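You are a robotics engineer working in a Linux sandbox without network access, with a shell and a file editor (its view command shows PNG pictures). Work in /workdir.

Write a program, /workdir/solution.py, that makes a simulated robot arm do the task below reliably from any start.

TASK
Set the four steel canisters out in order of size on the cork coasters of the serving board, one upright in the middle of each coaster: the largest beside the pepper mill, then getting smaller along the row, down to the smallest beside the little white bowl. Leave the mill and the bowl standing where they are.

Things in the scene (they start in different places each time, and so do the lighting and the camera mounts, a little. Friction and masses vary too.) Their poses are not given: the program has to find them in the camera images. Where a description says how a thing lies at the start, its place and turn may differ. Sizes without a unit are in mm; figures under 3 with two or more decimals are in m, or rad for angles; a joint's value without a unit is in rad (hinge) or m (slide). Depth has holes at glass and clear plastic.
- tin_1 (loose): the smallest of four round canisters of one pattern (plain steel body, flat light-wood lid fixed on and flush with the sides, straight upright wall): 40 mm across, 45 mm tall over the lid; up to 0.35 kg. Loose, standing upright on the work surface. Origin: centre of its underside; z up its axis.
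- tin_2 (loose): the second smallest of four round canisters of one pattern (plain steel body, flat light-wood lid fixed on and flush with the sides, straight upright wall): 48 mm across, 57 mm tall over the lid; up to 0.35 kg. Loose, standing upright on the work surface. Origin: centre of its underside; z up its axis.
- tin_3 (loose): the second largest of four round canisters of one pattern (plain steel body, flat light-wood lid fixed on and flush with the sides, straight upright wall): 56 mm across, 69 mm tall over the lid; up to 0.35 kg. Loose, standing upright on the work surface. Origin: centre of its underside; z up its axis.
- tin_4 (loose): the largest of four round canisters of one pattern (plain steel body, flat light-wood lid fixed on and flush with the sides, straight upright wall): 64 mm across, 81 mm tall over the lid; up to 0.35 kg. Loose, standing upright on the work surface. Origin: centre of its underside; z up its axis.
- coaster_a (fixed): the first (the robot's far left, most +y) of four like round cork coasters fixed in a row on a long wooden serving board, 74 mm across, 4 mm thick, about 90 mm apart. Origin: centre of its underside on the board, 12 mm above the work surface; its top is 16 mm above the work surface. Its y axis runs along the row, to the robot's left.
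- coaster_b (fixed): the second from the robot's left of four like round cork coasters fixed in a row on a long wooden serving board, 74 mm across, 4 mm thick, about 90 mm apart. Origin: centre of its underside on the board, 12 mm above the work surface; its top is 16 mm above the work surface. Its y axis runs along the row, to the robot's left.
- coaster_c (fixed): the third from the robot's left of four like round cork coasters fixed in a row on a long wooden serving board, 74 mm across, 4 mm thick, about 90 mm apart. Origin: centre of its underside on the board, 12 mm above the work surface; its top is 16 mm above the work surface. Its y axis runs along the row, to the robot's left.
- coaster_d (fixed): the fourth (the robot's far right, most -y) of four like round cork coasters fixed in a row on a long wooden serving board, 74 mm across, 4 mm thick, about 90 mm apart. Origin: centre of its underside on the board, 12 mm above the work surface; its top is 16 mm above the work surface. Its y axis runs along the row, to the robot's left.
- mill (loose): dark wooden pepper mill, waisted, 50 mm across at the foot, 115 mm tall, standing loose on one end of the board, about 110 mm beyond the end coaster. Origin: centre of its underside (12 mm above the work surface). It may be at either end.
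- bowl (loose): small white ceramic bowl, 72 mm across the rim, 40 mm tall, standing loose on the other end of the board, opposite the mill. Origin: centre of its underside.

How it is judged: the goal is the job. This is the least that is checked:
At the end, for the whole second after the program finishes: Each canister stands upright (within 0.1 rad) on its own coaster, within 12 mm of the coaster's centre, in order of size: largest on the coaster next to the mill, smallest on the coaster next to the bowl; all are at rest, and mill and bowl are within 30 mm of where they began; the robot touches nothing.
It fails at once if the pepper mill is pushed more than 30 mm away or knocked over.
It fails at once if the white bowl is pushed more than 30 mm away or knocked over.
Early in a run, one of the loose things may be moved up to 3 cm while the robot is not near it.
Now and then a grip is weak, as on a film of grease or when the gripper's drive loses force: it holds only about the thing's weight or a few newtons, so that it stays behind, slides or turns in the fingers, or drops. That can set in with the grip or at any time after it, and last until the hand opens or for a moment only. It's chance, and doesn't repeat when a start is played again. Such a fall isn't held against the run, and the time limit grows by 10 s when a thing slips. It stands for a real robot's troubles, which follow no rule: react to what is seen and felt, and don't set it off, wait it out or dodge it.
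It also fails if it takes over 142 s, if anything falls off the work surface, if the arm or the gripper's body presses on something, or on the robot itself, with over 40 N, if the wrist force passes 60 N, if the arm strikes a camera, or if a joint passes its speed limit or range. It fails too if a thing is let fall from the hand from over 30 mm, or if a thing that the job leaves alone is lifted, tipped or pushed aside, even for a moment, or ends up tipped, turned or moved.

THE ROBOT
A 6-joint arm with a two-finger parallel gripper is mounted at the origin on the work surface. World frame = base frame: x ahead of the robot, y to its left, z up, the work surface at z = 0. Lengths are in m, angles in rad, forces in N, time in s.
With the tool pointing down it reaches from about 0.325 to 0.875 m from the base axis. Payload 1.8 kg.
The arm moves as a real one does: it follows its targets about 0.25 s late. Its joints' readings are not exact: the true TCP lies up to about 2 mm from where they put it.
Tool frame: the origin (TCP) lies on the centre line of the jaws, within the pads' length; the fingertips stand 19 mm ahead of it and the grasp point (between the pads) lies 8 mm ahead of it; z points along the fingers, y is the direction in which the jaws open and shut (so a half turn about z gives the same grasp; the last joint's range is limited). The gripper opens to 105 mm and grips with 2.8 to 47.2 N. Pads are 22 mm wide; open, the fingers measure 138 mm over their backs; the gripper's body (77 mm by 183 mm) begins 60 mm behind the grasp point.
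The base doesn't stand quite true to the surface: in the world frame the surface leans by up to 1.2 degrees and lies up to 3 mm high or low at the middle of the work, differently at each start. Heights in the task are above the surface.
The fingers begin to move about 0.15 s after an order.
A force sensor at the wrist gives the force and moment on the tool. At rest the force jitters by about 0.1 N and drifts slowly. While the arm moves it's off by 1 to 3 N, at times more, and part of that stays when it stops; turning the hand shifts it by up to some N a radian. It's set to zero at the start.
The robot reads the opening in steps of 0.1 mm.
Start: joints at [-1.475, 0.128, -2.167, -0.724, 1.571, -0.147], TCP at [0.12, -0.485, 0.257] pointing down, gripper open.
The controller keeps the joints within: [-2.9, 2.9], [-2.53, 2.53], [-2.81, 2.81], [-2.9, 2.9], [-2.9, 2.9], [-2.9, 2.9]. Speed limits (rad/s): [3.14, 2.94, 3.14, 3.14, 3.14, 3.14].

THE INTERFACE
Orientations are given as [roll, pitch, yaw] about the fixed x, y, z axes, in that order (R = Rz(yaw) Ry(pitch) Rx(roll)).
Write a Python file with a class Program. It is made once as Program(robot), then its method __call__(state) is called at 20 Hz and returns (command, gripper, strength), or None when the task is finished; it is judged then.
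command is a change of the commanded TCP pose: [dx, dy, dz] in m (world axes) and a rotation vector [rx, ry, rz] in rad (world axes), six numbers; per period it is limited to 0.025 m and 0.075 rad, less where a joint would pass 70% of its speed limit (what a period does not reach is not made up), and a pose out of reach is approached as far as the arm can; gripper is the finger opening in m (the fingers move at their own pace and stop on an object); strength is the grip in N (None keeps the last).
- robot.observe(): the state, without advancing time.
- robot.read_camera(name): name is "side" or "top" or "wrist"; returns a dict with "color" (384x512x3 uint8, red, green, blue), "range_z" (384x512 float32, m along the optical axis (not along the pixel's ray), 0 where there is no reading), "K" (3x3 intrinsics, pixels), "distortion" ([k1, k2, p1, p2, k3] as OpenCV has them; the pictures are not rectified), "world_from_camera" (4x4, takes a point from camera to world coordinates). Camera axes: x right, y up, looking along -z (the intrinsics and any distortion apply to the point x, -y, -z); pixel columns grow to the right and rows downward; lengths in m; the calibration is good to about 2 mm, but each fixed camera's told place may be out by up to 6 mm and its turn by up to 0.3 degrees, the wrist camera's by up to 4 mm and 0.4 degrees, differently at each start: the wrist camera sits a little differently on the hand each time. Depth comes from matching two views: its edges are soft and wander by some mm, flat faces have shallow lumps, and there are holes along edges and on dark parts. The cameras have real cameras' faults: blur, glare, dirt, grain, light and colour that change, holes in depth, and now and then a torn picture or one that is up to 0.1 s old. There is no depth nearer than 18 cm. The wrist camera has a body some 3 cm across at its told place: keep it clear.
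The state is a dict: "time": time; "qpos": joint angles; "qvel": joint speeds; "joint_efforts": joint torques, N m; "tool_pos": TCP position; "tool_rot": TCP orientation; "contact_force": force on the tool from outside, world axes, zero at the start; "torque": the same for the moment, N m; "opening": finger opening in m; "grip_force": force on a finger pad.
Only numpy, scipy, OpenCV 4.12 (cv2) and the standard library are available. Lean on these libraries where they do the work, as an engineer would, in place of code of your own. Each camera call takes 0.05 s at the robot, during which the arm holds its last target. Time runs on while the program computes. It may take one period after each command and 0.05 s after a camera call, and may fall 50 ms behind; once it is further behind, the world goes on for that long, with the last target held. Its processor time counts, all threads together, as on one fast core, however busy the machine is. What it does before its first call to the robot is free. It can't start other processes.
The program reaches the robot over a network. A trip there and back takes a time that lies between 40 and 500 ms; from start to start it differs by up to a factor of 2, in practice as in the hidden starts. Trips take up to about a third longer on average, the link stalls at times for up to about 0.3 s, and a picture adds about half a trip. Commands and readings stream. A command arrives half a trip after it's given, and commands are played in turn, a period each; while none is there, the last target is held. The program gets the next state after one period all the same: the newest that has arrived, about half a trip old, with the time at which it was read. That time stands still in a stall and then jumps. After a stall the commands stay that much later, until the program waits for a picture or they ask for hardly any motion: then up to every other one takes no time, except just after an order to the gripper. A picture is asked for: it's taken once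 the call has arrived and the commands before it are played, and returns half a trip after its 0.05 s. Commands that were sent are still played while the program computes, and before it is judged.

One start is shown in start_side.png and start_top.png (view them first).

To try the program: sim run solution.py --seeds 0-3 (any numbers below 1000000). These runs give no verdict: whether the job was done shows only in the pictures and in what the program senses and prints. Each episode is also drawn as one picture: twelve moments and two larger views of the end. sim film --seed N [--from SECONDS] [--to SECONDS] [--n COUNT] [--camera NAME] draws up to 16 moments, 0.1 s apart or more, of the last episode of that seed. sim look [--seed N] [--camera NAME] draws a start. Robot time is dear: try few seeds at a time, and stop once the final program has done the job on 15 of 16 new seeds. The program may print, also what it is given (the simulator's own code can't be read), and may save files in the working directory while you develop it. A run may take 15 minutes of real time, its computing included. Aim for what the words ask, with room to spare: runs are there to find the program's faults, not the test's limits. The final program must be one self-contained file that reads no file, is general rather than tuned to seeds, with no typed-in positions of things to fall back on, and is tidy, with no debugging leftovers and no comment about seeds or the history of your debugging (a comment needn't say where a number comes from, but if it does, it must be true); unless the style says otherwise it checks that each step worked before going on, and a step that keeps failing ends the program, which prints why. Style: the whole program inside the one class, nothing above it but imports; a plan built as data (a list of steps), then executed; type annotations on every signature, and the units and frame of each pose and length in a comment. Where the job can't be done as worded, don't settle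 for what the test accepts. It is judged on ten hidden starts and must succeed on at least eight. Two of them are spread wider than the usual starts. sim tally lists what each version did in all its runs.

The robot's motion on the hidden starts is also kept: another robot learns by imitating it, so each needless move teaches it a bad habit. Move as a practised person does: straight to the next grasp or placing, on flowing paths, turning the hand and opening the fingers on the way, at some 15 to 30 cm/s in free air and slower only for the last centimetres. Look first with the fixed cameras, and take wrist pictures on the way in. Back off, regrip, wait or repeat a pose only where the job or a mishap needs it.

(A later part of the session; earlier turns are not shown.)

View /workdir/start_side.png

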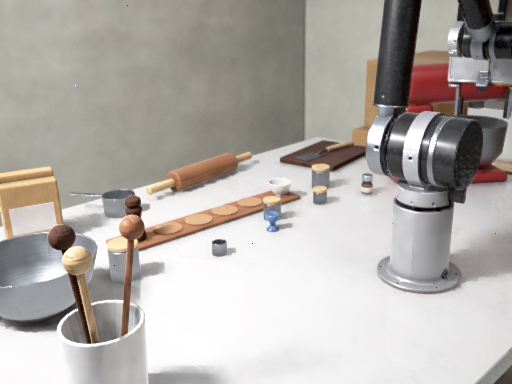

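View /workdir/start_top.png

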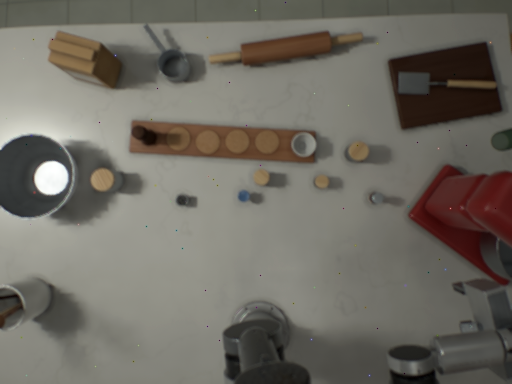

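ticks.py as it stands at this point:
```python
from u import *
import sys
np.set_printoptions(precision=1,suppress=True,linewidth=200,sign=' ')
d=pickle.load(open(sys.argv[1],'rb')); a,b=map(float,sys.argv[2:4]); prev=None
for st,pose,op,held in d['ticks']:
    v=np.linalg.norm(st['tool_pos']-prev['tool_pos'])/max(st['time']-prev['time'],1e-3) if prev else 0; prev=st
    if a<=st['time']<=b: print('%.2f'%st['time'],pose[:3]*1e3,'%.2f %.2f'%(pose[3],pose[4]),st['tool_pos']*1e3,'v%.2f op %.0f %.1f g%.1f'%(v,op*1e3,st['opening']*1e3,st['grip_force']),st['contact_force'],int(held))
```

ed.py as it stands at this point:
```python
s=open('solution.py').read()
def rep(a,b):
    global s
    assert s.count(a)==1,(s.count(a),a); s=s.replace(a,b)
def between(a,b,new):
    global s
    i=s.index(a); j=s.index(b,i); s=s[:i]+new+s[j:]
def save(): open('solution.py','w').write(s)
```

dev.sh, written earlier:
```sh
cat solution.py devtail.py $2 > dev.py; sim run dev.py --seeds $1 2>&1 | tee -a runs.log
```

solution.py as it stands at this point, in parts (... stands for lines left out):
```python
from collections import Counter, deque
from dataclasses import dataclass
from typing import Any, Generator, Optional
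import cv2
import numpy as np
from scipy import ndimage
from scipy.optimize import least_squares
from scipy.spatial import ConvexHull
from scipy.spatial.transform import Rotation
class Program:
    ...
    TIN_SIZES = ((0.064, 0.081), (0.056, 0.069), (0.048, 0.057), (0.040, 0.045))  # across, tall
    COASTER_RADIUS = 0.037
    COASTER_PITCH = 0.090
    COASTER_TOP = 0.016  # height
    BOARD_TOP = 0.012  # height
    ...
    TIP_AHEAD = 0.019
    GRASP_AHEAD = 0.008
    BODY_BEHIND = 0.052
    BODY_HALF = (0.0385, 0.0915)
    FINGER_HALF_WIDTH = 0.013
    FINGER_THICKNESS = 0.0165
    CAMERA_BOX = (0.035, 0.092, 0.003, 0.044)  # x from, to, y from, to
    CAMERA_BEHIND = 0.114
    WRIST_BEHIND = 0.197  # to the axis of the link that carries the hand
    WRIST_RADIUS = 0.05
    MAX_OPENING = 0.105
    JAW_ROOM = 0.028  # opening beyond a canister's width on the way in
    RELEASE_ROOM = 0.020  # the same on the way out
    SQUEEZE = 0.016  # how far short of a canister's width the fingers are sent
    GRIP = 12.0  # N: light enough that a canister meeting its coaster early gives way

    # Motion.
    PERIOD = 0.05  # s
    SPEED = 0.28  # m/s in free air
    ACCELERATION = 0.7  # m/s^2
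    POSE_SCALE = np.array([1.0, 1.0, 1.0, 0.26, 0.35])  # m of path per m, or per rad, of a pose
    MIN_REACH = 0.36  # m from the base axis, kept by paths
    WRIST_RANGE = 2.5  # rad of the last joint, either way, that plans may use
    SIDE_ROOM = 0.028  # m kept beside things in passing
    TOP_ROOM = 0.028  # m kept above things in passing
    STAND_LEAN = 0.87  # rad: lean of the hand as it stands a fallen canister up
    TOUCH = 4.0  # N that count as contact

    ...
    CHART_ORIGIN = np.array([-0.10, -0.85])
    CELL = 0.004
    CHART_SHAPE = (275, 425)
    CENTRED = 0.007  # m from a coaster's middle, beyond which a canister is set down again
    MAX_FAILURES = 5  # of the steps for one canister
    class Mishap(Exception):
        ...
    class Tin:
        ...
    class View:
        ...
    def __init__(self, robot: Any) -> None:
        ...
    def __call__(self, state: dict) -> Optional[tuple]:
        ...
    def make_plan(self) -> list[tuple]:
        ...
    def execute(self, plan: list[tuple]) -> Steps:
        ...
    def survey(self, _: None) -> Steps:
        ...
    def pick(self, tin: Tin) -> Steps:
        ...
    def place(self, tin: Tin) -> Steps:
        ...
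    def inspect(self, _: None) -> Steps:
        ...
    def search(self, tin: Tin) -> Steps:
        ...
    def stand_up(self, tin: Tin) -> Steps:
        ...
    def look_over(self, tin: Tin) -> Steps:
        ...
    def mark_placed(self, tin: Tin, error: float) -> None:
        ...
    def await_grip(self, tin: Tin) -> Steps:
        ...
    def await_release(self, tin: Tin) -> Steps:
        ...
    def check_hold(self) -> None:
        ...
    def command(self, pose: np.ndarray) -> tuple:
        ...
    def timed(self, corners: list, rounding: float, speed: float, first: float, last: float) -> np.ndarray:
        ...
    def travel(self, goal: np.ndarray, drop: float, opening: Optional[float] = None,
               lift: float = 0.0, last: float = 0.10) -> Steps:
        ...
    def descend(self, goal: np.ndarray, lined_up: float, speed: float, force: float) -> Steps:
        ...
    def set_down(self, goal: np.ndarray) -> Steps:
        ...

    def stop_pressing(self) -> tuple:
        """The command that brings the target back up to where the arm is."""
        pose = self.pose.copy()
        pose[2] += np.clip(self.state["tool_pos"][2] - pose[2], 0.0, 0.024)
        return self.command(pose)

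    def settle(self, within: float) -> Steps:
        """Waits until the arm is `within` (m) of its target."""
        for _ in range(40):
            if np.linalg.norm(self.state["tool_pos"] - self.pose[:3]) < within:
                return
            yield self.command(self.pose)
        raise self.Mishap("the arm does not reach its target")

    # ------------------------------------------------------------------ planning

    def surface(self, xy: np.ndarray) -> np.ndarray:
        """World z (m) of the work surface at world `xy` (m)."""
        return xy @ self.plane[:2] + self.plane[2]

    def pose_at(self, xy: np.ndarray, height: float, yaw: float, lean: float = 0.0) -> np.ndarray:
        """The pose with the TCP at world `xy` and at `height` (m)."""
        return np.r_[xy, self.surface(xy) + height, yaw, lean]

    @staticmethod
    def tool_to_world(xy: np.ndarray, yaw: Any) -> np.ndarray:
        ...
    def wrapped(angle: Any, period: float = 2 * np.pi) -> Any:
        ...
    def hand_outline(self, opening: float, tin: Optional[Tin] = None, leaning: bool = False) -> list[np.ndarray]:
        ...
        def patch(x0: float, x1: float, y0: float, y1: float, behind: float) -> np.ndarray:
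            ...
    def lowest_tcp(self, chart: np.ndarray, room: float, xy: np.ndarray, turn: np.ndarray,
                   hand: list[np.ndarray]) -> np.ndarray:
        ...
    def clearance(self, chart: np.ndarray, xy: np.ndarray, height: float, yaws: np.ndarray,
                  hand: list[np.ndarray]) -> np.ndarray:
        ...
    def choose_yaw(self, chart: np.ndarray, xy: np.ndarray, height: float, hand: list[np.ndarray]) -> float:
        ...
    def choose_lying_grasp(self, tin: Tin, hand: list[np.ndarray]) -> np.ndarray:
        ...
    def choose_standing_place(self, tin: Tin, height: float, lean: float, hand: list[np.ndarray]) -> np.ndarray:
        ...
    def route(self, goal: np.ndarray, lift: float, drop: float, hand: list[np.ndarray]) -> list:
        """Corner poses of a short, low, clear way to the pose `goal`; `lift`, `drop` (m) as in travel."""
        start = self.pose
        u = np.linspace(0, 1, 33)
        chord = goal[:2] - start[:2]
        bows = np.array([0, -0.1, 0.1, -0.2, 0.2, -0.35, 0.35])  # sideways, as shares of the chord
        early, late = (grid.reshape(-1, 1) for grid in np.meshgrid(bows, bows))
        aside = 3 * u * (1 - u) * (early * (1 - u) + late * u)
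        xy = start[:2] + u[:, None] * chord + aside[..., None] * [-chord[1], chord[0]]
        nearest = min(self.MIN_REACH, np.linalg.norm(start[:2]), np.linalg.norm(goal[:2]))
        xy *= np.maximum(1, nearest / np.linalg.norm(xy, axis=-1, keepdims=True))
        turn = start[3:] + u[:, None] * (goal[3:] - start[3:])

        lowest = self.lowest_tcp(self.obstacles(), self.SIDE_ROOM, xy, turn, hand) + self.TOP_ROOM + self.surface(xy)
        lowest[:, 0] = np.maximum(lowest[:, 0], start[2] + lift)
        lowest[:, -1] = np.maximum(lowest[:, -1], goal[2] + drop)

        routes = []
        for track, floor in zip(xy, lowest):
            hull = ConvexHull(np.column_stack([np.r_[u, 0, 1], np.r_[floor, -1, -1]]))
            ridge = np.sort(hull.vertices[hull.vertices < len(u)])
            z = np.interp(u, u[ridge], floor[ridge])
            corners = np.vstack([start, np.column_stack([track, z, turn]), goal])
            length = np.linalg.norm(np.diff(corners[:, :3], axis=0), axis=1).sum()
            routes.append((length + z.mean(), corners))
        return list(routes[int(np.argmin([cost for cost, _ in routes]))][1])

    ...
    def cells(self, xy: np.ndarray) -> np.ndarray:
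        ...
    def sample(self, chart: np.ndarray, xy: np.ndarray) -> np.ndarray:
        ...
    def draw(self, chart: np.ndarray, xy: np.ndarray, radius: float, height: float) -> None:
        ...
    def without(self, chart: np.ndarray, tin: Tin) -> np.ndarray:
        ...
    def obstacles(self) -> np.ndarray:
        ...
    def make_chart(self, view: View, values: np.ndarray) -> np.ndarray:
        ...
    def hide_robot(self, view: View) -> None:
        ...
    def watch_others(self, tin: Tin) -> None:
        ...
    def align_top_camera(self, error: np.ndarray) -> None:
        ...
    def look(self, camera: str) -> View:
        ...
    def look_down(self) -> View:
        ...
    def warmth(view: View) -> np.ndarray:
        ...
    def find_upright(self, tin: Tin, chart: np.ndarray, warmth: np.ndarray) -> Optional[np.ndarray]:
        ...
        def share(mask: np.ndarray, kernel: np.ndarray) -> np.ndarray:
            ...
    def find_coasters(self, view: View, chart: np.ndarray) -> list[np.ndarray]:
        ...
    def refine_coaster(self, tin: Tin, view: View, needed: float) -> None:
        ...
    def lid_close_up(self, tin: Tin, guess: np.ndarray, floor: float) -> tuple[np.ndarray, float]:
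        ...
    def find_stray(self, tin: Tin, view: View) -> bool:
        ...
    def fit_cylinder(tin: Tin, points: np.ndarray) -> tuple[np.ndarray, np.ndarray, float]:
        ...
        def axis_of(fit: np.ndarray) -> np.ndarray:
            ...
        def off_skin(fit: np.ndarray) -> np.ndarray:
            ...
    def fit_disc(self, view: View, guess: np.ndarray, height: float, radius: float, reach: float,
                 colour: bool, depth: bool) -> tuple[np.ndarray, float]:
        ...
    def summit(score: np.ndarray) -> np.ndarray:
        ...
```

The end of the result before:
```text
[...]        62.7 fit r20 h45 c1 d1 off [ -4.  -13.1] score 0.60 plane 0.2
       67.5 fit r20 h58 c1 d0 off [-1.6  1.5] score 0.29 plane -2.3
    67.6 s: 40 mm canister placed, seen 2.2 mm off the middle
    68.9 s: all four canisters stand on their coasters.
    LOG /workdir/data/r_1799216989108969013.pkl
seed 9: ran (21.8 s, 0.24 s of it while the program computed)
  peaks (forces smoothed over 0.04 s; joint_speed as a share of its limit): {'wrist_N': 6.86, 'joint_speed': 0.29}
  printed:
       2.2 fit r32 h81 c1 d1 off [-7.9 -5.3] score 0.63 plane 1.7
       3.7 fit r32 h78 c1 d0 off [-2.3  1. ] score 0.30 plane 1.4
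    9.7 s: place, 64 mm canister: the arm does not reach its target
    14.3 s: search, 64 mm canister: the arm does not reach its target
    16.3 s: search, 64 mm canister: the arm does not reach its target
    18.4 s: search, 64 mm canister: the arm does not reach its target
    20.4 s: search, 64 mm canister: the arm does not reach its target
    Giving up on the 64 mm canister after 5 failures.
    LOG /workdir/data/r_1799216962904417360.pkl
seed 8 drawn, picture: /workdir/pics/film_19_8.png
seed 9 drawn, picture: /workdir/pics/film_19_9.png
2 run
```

```bash
cd /workdir; python3 ticks.py data/r_1799216962904417360.pkl 3.5 15 | awk 'NR%4==0'; python3 - <<'E'
import pickle,numpy as np
d=pickle.load(open('data/r_1799216962904417360.pkl','rb'))
for t in d['ticks'][70:260:10]: print('%.1f'%t[0]['time'],t[0]['qpos'].round(2),t[0]['tool_rot'].round(2))
E
sim film --seed 8 --from 12 --to 22 --n 12
```

View /workdir/pics/film_19_8.png

```text
3.88 [ 403.1 -240.3   72.4] -1.33 -0.00 [ 403.9 -241.5   66.9] v0.00 op 48 63.7 g12.0 [-0.3  1.4  6.5] 1
4.08 [ 402.4 -238.5  106.3] -1.33 -0.00 [ 403.8 -241.5   67. ] v0.00 op 48 63.7 g12.0 [ 0.3 -0.6 -1.5] 1
4.28 [ 392.4 -211.9  130.5] -1.30 -0.05 [ 401.2 -239.3   80.8] v0.14 op 48 63.7 g12.0 [-0.3  0.2 -4.6] 1
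4.47 [ 380.9 -176.   132.1] -1.27 -0.11 [ 397.4 -234.7  115.4] v0.19 op 48 63.7 g12.0 [ 1.3 -0.2 -1. ] 1
4.67 [ 371.5 -139.5  132.4] -1.24 -0.17 [ 385.7 -203.5  128.2] v0.18 op 48 63.7 g12.0 [ 0.2 -0.4 -2.7] 1
4.88 [ 364.2 -102.5  132.8] -1.21 -0.24 [ 376.8 -168.7  133.5] v0.18 op 48 63.7 g12.0 [-0.3  0.6 -2.3] 1
5.08 [359.1 -65.3 133.2] -1.18 -0.30 [ 368.5 -132.1  133.5] v0.19 op 48 63.7 g12.0 [-0.3  0.6 -2.5] 1
5.28 [358.8 -27.9 133.5] -1.15 -0.36 [363.3 -95.2 132.8] v0.18 op 48 63.7 g12.0 [-0.  -0.5 -3.3] 1
5.47 [ 359.4    9.8  133.9] -1.12 -0.43 [366.3 -60.1 134.1] v0.19 op 48 63.7 g12.0 [ 0.2 -0.3 -2.6] 1
5.67 [ 356.4   47.4  134.3] -1.09 -0.49 [369.2 -22.7 135. ] v0.19 op 48 63.7 g12.0 [-0.5 -0.4 -2.6] 1
5.88 [ 351.1   84.6  134.6] -1.06 -0.55 [ 367.2   16.4  136.8] v0.19 op 48 63.7 g12.0 [ 0.8  1.4 -2. ] 1
6.07 [ 349.   122.1  135. ] -1.03 -0.62 [ 361.6   51.   133.4] v0.18 op 48 63.7 g12.0 [ 1.  -0.2 -3.2] 1
6.27 [ 348.8  159.8  135.2] -1.00 -0.68 [ 358.    86.8  132.7] v0.18 op 48 63.7 g12.0 [ 0.3  0.9 -2.5] 1
6.47 [ 348.5  197.4  134.2] -0.97 -0.74 [ 357.3  123.6  132.9] v0.18 op 48 63.7 g12.0 [ 0.   0.9 -2.8] 1
6.67 [ 347.9  234.7  128.9] -0.94 -0.80 [ 357.5  160.6  132.7] v0.19 op 48 63.7 g12.0 [-0.9  2.5 -2.3] 1
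6.88 [ 346.8  271.4  119.5] -0.91 -0.87 [ 357.9  199.4  130.4] v0.19 op 48 63.7 g12.0 [-0.4  1.  -3.1] 1
7.07 [ 344.9  308.1  109.8] -0.88 -0.93 [ 358.9  235.7  128.1] v0.19 op 48 63.7 g12.0 [ 0.3  1.8 -2.6] 1
7.28 [ 342.4  340.3   97.1] -0.85 -0.98 [ 357.9  273.6  118.3] v0.19 op 48 63.7 g12.0 [-0.5 -0.1 -2.8] 1
7.47 [ 341.5  350.4   76.4] -0.84 -1.00 [ 356.4  308.   108.6] v0.18 op 48 63.7 g12.0 [-0.9  1.5 -2.3] 1
7.67 [ 341.4  351.5   68.2] -0.84 -1.00 [ 354.6  334.1   92.5] v0.13 op 48 63.7 g12.0 [-1.1  1.2 -2.1] 1
7.88 [ 341.4  351.5   68.2] -0.84 -1.00 [ 352.3  344.4   74.8] v0.08 op 48 63.7 g12.0 [-0.6  2.  -3.7] 1
8.07 [ 341.4  351.5   68.2] -0.84 -1.00 [ 351.2  348.1   69.7] v0.01 op 48 63.7 g12.0 [-0.5  1.1 -2.7] 1
8.28 [ 341.4  351.5   68.2] -0.84 -1.00 [ 351.8  350.3   70.4] v0.01 op 48 63.7 g12.0 [-0.6  1.2 -2.4] 1
8.47 [ 341.4  351.5   68.2] -0.84 -1.00 [ 351.8  350.6   70. ] v0.00 op 48 63.7 g12.0 [-0.8  1.3 -2.3] 1
8.67 [ 341.4  351.5   68.2] -0.84 -1.00 [ 351.8  350.7   69.9] v0.00 op 48 63.7 g12.0 [-0.8  1.3 -2.5] 1
8.87 [ 341.4  351.5   68.2] -0.84 -1.00 [ 351.8  350.7   69.9] v0.00 op 48 63.7 g12.0 [-0.8  1.3 -2.6] 1
9.07 [ 341.4  351.5   68.2] -0.84 -1.00 [ 351.8  350.7   69.9] v0.00 op 48 63.7 g12.0 [-0.8  1.4 -2.5] 1
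9.27 [ 341.4  351.5   68.2] -0.84 -1.00 [ 351.8  350.7   69.9] v0.00 op 48 63.7 g12.0 [-0.8  1.3 -2.5] 1
9.47 [ 341.4  351.5   68.2] -0.84 -1.00 [ 351.8  350.7   69.9] v0.00 op 48 63.7 g12.0 [-0.7  1.3 -2.5] 1
9.68 [ 341.4  351.5   68.2] -0.84 -1.00 [ 351.8  350.7   69.9] v0.00 op 48 63.7 g12.0 [-0.8  1.4 -2.4] 1
9.87 [ 341.4  351.5   68.2] -0.84 -1.00 [ 351.8  350.7   69.9] v0.00 op 84 63.7 g12.0 [-0.7  1.2 -2.4] 0
10.07 [ 341.4  351.5   76. ] -0.84 -1.00 [ 352.2  350.9   70.4] v0.00 op 84 80.9 g0.0 [-0.7  1.4  0.5] 0
10.28 [ 341.4  351.5  110.4] -0.84 -1.00 [ 352.2  350.9   70.5] v0.00 op 84 83.6 g0.0 [-0.7  1.  -0.3] 0
10.47 [ 340.4  353.4  144.3] -0.84 -0.94 [ 352.3  351.    86.4] v0.15 op 84 83.8 g0.0 [-0.8  1.3 -0.8] 0
10.67 [ 338.3  357.   148.8] -0.84 -0.81 [ 352.4  354.   122.7] v0.20 op 84 83.8 g0.0 [-0.6  0.4 -1. ] 0
10.88 [ 336.3  360.7  151.8] -0.84 -0.68 [ 349.1  361.2  146.8] v0.05 op 84 83.8 g0.0 [ 0.1  0.7  1.1] 0
11.07 [ 334.2  364.4  154.8] -0.84 -0.56 [ 346.6  363.7  151.7] v0.03 op 84 83.8 g0.0 [-1.5  1.7  0.4] 0
11.28 [ 332.2  368.   157.8] -0.84 -0.43 [ 344.5  367.   155. ] v0.03 op 84 83.8 g0.0 [ 0.   1.4  0.2] 0
11.47 [ 330.1  371.7  160.8] -0.84 -0.30 [ 342.5  370.6  158.2] v0.03 op 84 83.8 g0.0 [-0.2  0.2  0.9] 0
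11.67 [ 328.1  375.4  163.8] -0.84 -0.18 [ 340.6  374.   161. ] v0.03 op 84 83.8 g0.0 [-1.3  0.5 -1. ] 0
11.88 [ 326.4  378.4  166.3] -0.84 -0.07 [ 338.5  377.7  164.2] v0.03 op 92 83.8 g0.0 [-0.5  0.4  0.9] 0
12.07 [ 325.4  380.2  167.7] -0.84 -0.01 [ 337.   381.2  167.6] v0.03 op 92 87.6 g0.0 [-0.3  0.9 -0.2] 0
12.27 [ 325.2  380.5  168.1] -0.84 0.00 [ 336.6  384.2  171. ] v0.02 op 92 91.9 g0.0 [ 0.2  0.2 -0.1] 0
12.47 [ 325.2  380.5  168.1] -0.84 0.00 [ 336.   383.3  171.3] v0.02 op 92 92.0 g0.0 [-0.4  1.1 -0. ] 0
12.68 [ 325.2  380.5  168.1] -0.84 0.00 [ 335.9  380.8  170.3] v0.01 op 92 92.0 g0.0 [-0.1  0.8 -0.1] 0
12.88 [ 325.2  380.5  168.1] -0.84 0.00 [ 335.8  380.1  170. ] v0.00 op 92 92.0 g0.0 [-0.1  0.6 -0. ] 0
13.07 [ 325.2  380.5  168.1] -0.84 0.00 [ 335.7  379.8  169.8] v0.00 op 92 92.0 g0.0 [-0.2  0.7 -0. ] 0
13.28 [ 325.2  380.5  168.1] -0.84 0.00 [ 335.6  379.8  169.8] v0.00 op 92 92.0 g0.0 [-0.1  0.6 -0.2] 0
13.47 [ 325.2  380.5  168.1] -0.84 0.00 [ 335.7  379.8  169.8] v0.00 op 92 92.0 g0.0 [-0.3  0.7 -0.2] 0
13.68 [ 325.2  380.5  168.1] -0.84 0.00 [ 335.6  379.7  169.8] v0.00 op 92 92.0 g0.0 [-0.1  0.5 -0.2] 0
13.87 [ 325.2  380.5  168.1] -0.84 0.00 [ 335.6  379.7  169.7] v0.00 op 92 92.0 g0.0 [-0.1  0.6 -0.2] 0
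14.07 [ 325.2  380.5  168.1] -0.84 0.00 [ 335.6  379.8  169.8] v0.00 op 92 92.0 g0.0 [-0.1  0.5 -0.1] 0
14.28 [ 325.2  380.5  168.1] -0.84 0.00 [ 335.6  379.8  169.8] v0.00 op 92 92.0 g0.0 [-0.1  0.6 -0.1] 0
14.47 [ 325.2  380.5  168.1] -0.84 0.00 [ 335.6  379.8  169.8] v0.00 op 92 92.0 g0.0 [-0.2  0.6 -0.2] 0
14.67 [ 325.2  380.5  168.1] -0.84 0.00 [ 335.6  379.8  169.8] v0.00 op 92 92.0 g0.0 [ 0.   0.5 -0.2] 0
14.87 [ 325.2  380.5  168.1] -0.84 0.00 [ 335.6  379.7  169.7] v0.00 op 92 92.0 g0.0 [-0.   0.5 -0.1] 0
4.2 [-0.69  0.64 -2.42 -1.47  1.55  0.64] [ 3.12  0.   -1.33]
4.7 [-0.61  0.44 -2.57 -1.5   1.5   0.68] [ 3.12 -0.09 -1.29]
5.2 [-0.37  0.57 -2.78 -1.93  1.38  0.83] [ 3.12 -0.25 -1.22]
5.7 [-0.04  0.66 -2.81 -2.06  1.2   1.07] [ 3.11 -0.4  -1.14]
6.2 [ 0.3   0.64 -2.78 -1.94  1.03  1.33] [ 3.1  -0.55 -1.05]
6.7 [ 0.59  0.55 -2.62 -1.56  0.86  1.59] [ 3.1  -0.71 -0.97]
7.2 [ 0.8   0.58 -2.41 -1.21  0.73  1.81] [ 3.11 -0.86 -0.9 ]
7.7 [ 0.94  0.7  -2.2  -0.99  0.63  1.97] [ 3.1  -0.98 -0.83]
8.2 [ 0.96  0.76 -2.17 -0.99  0.62  1.99] [ 3.11 -1.   -0.82]
8.7 [ 0.96  0.76 -2.17 -0.99  0.62  1.99] [ 3.11 -1.   -0.82]
9.2 [ 0.96  0.76 -2.17 -0.99  0.62  1.99] [ 3.11 -1.   -0.82]
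9.7 [ 0.96  0.76 -2.17 -0.99  0.62  1.99] [ 3.11 -1.   -0.82]
10.2 [ 0.96  0.76 -2.17 -1.    0.62  1.99] [ 3.11 -1.   -0.82]
10.7 [ 0.96  0.58 -2.17 -0.85  0.65  1.96] [ 3.13 -0.96 -0.83]
11.2 [ 0.91  0.48 -2.2  -0.95  0.9   1.8 ] [ 3.12 -0.68 -0.83]
11.7 [ 0.83  0.41 -2.23 -1.01  1.21  1.67] [ 3.12 -0.36 -0.83]
12.1 [ 0.75  0.37 -2.23 -1.02  1.44  1.59] [ 3.13 -0.13 -0.83]
12.7 [ 0.7   0.35 -2.25 -1.01  1.57  1.54] [ 3.12 -0.   -0.84]
13.2 [ 0.7   0.35 -2.25 -1.01  1.57  1.54] [ 3.12  0.   -0.84]
picture: /workdir/pics/part_0_8.png
```

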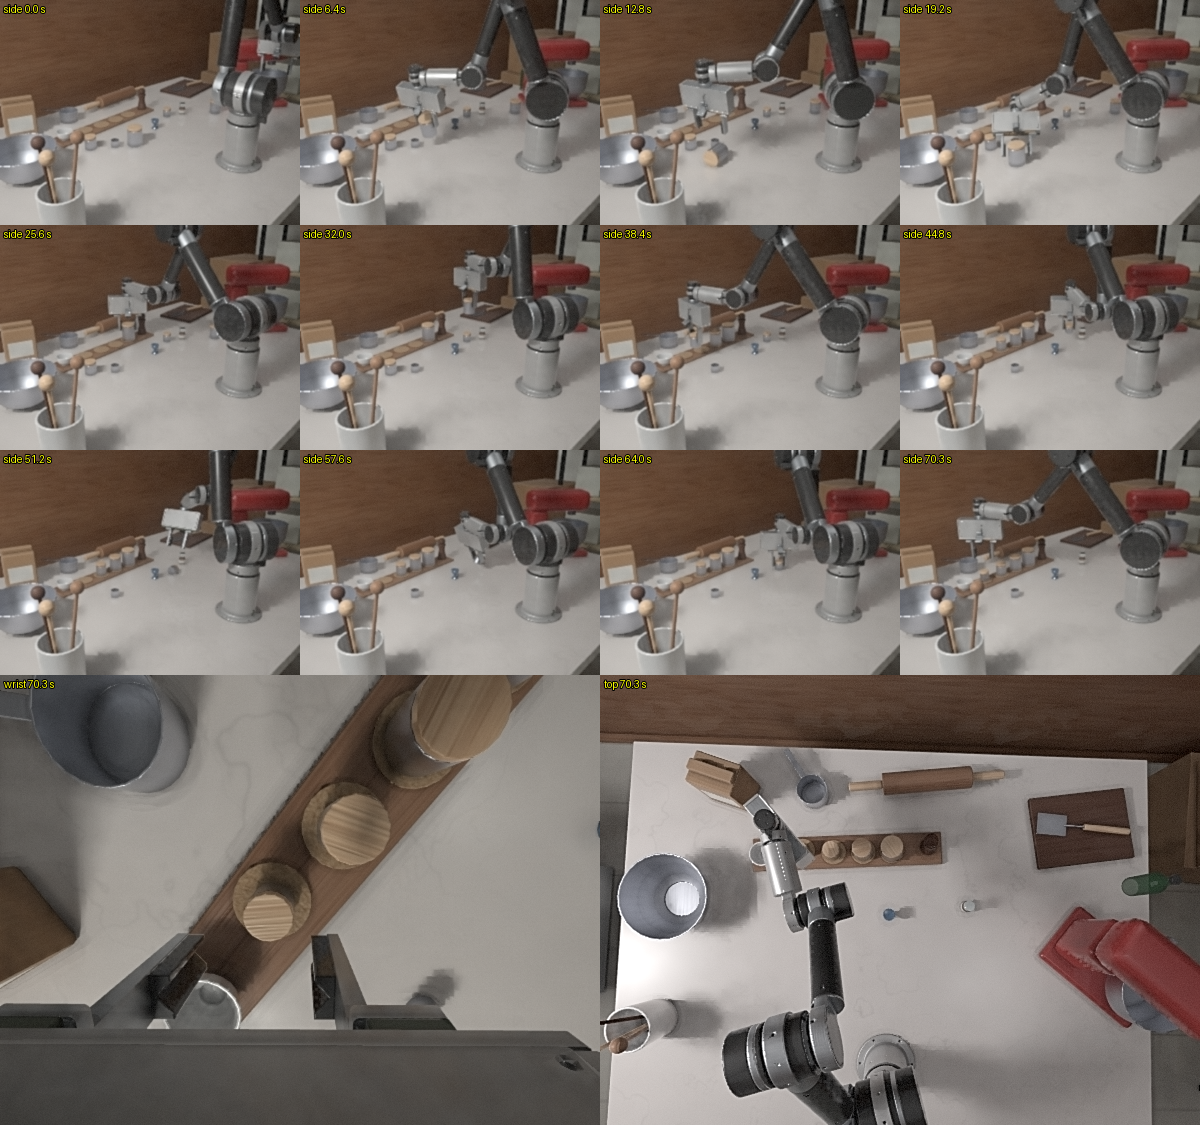

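```bash
cd /workdir; cat > edit3.py <<'E'
from ed import *
between("    def settle(","    # ------------------------------------------------------------------ planning",'''    def settle(self, within: float) -> Steps:
        """Waits until the arm is `within` (m) of its target; makes up once for motion a limit cut off."""
        for count in range(60):
            if np.linalg.norm(self.state["tool_pos"] - self.pose[:3]) < within:
                return
            if count == 25 and np.linalg.norm(self.state["contact_force"]) < 2 * self.TOUCH:
                goal, self.pose = self.pose, np.r_[self.state["tool_pos"], self.pose[3:]]
                self.rotation = Rotation.from_euler("xyz", self.state["tool_rot"])
                for pose in self.timed([self.pose, goal], 0.005, 0.05, 0.0, 0.0):
                    yield self.command(pose)
            yield self.command(self.pose)
        raise self.Mishap("the arm does not reach its target")

''')
between("        nearest = min(self.MIN_REACH","        lowest = self.lowest_tcp(",'''        turn = start[3:] + u[:, None] * (goal[3:] - start[3:])
        wrist = xy + self.tool_to_world(np.outer(self.WRIST_BEHIND * np.sin(turn[:, 1]), [1, 0]), turn[:, 0])
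        reach = np.linalg.norm(wrist, axis=-1, keepdims=True)
        xy += wrist * np.maximum(0, min(self.MIN_REACH, reach[0, [0, -1]].min()) / reach - 1)

''')
rep("# m from the base axis, kept by paths","# m from the base axis to the wrist, kept by paths")
save()
E
python3 edit3.py
cat >> drop.py <<'E'
    def stand_up(s, tin):
        k=[t is tin for t in s.tins].index(True)
        if k in TURN and ('t',k) not in s.done:
            s.done.add(('t',k)); az=np.arctan2(tin.xy[1],tin.xy[0])
            d=s.wrapped(az+TURN[k]-tin.heading); yaw=az+s.wrapped(tin.heading+d/2-az,np.pi)-d/2
            g=s.pose_at(tin.xy,tin.radius+0.012,yaw)
            yield from s.travel(g,0.04,2*tin.radius+0.02,last=0.0); yield from s.settle(0.005)
            s.opening=2*tin.radius-0.016; yield from s.await_grip(tin)
            up=np.array([0,0,0.06,0,0]); g2=g+[0,0,0,d,0]
            for p in s.timed([g,g+up,g2+up,g2],0.01,0.2,0,0): yield s.command(p)
            yield from s.settle(0.003); s.opening=2*tin.radius+0.02
            for _ in range(12): yield s.command(s.pose)
            raise s.Mishap('TEST turned')
        return (yield from super().stand_up(tin))
E
(echo; echo "DROPS={0:'lie',2:'lie'}; TURN={0:3.1,2:2.4}"; cat drop.py) > rig.py; bash dev.sh 9-10 rig.py | grep -v "fit r"
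(echo; echo "DROPS={0:22,1:0,2:25,3:18}; TURN={}"; cat drop.py) > rig.py; bash dev.sh 11-12 rig.py | grep -v "fit r"
```

View /workdir/pics/part_0_8.png

```text
seed 9: ran (46.29 s, 0.68 s of it while the program computed)
  peaks (forces smoothed over 0.04 s; joint_speed as a share of its limit): {'wrist_N': 11.33, 'joint_speed': 0.35}
  printed:
    3.7 s: place, 64 mm canister: there is no free place to stand it on
       cyl [ 401.6 -239.7   40.5] [0. 0. 1.] misfit 0.6
    10.8 s: 64 mm canister placed, seen 1.9 mm off the middle
    17.7 s: 56 mm canister placed, seen 3.7 mm off the middle
    25.3 s: place, 48 mm canister: TEST laid down
       cyl [343.9 298.9  28.5] [ 0.   -0.01  1.  ] misfit 0.6
    30.6 s: place, 48 mm canister: it slipped out of the fingers
       cyl [345.3 296.4  28.5] [-0.    0.01  1.  ] misfit 0.6
    37.1 s: 48 mm canister placed, seen 2.0 mm off the middle
    42.5 s: place, 40 mm canister: it is not seen to stand in the middle of its coaster
       cyl [617.2 172.4  38.6] [0.01 0.01 1.  ] misfit 0.6
    43.8 s: 40 mm canister placed, seen 0.7 mm off the middle
    44.8 s: all four canisters stand on their coasters.
    LOG /workdir/data/r_1799217076836389770.pkl
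seed 10: ran (60.68 s, 0.56 s of it while the program computed)
  peaks (forces smoothed over 0.04 s; joint_speed as a share of its limit): {'wrist_N': 7.0, 'joint_speed': 0.63}
  printed:
    9.7 s: place, 64 mm canister: TEST laid down
       cyl [427.9 -70.1  31.5] [ 0.59  0.81 -0.  ] misfit 0.6
       cyl [429.  -68.8  31.5] [ 0.59  0.81 -0.  ] misfit 0.6
       cyl [429.1 -68.8  31.6] [ 0.59  0.81 -0.01] misfit 0.6
    19.1 s: stand_up, 64 mm canister: TEST turned
       cyl [431.  -67.2  31.6] [-0.98  0.2  -0.01] misfit 0.6
       cyl [430.8 -67.1  31.6] [ 0.98 -0.2   0.  ] misfit 0.6
    20.9 s: the 64 mm canister lies on its side; standing it up
    34.6 s: 64 mm canister placed, seen 0.6 mm off the middle
    40.9 s: 56 mm canister placed, seen 1.1 mm off the middle
    44.1 s: place, 48 mm canister: there is no free place to stand it on
       cyl [ 447.3 -321.8   28.5] [-0.    0.01  1.  ] misfit 0.6
    51.8 s: 48 mm canister placed, seen 4.1 mm off the middle
    57.8 s: 40 mm canister placed, seen 2.4 mm off the middle
    59.2 s: all four canisters stand on their coasters.
    LOG /workdir/data/r_1799217081959760635.pkl
seed 9 drawn, picture: /workdir/pics/film_21_9.png
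seed 10 drawn, picture: /workdir/pics/film_21_10.png
2 run
seed 11: ran (15.82 s, 0.42 s of it while the program computed)
  peaks (forces smoothed over 0.04 s; joint_speed as a share of its limit): {'wrist_N': 6.51, 'joint_speed': 0.27}
  printed:
    7.6 s: place, 64 mm canister: it slipped out of the fingers
       cyl [438.5 107.8  32.4] [ 0.98 -0.22  0.01] misfit 1.9
       cyl [443.4 111.2  31.1] [ 0.99 -0.13  0.  ] misfit 0.6
       cyl [443.7 111.3  31.1] [ 0.99 -0.13  0.01] misfit 0.6
    11.0 s: the 64 mm canister lies on its side; standing it up
    11.0 s: stand_up, 64 mm canister: it lies where the fingers cannot get round it
       cyl [455.2 110.6  31.4] [ 1.   -0.06  0.03] misfit 1.7
       cyl [457.5 110.6  31.4] [-1.    0.04 -0.03] misfit 1.7
       cyl [454.8 110.5  31.3] [-1.    0.09 -0.02] misfit 1.7
       cyl [442.6 111.6  31.1] [ 0.99 -0.12  0.01] misfit 0.7
       cyl [444.2 111.4  31.1] [ 0.99 -0.11  0.01] misfit 0.7
       cyl [445.  111.4  31.1] [-0.99  0.11 -0.01] misfit 0.7
    12.8 s: the 64 mm canister lies on its side; standing it up
    12.8 s: stand_up, 64 mm canister: it lies where the fingers cannot get round it
       cyl [456.4 111.1  31.7] [ 1.   -0.04  0.03] misfit 2.0
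       cyl [445.4 111.4  31.1] [ 0.99 -0.12  0.01] misfit 0.7
       cyl [445.6 111.3  31.2] [-0.99  0.12 -0.01] misfit 0.7
    13.8 s: the 64 mm canister lies on its side; standing it up
    13.8 s: stand_up, 64 mm canister: it lies where the fingers cannot get round it
       cyl [443.7 111.5  31.1] [ 0.99 -0.11  0.01] misfit 0.7
       cyl [444.4 111.6  31.3] [ 0.99 -0.11  0.01] misfit 0.8
    14.4 s: the 64 mm canister lies on its side; standing it up
    14.4 s: stand_up, 64 mm canister: it lies where the fingers cannot get round it
    Giving up on the 64 mm canister after 5 failures.
    LOG /workdir/data/r_1799217096957805562.pkl
seed 12: ran (66.28 s, 0.39 s of it while the program computed)
  peaks (forces smoothed over 0.04 s; joint_speed as a share of its limit): {'wrist_N': 12.5, 'joint_speed': 0.32}
  printed:
    7.5 s: 64 mm canister placed, seen 3.0 mm off the middle
    11.5 s: place, 56 mm canister: it slipped out of the fingers
       cyl [390.6 288.7  34.2] [0.   0.01 1.  ] misfit 0.6
    18.1 s: 56 mm canister placed, seen 1.6 mm off the middle
    22.7 s: 48 mm canister placed, seen 1.8 mm off the middle
    27.3 s: place, 40 mm canister: it slipped out of the fingers
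       cyl [ 570.4 -238.7   19.5] [ 1.   -0.08  0.01] misfit 0.5
       cyl [ 570.5 -238.9   19.5] [-0.99  0.1  -0.01] misfit 0.6
    28.8 s: the 40 mm canister lies on its side; standing it up
    43.0 s: 40 mm canister placed, seen 3.9 mm off the middle
    44.3 s: inspect, 64 mm canister: it is off its coaster
    49.0 s: search, 64 mm canister: it is not to be seen
    54.4 s: search, 64 mm canister: it is not to be seen
    59.6 s: search, 64 mm canister: it is not to be seen
    64.9 s: search, 64 mm canister: it is not to be seen
    Giving up on the 64 mm canister after 5 failures.
    LOG /workdir/data/r_1799217131561450592.pkl
seed 11 drawn, picture: /workdir/pics/film_23_11.png
seed 12 drawn, picture: /workdir/pics/film_23_12.png
2 run
```

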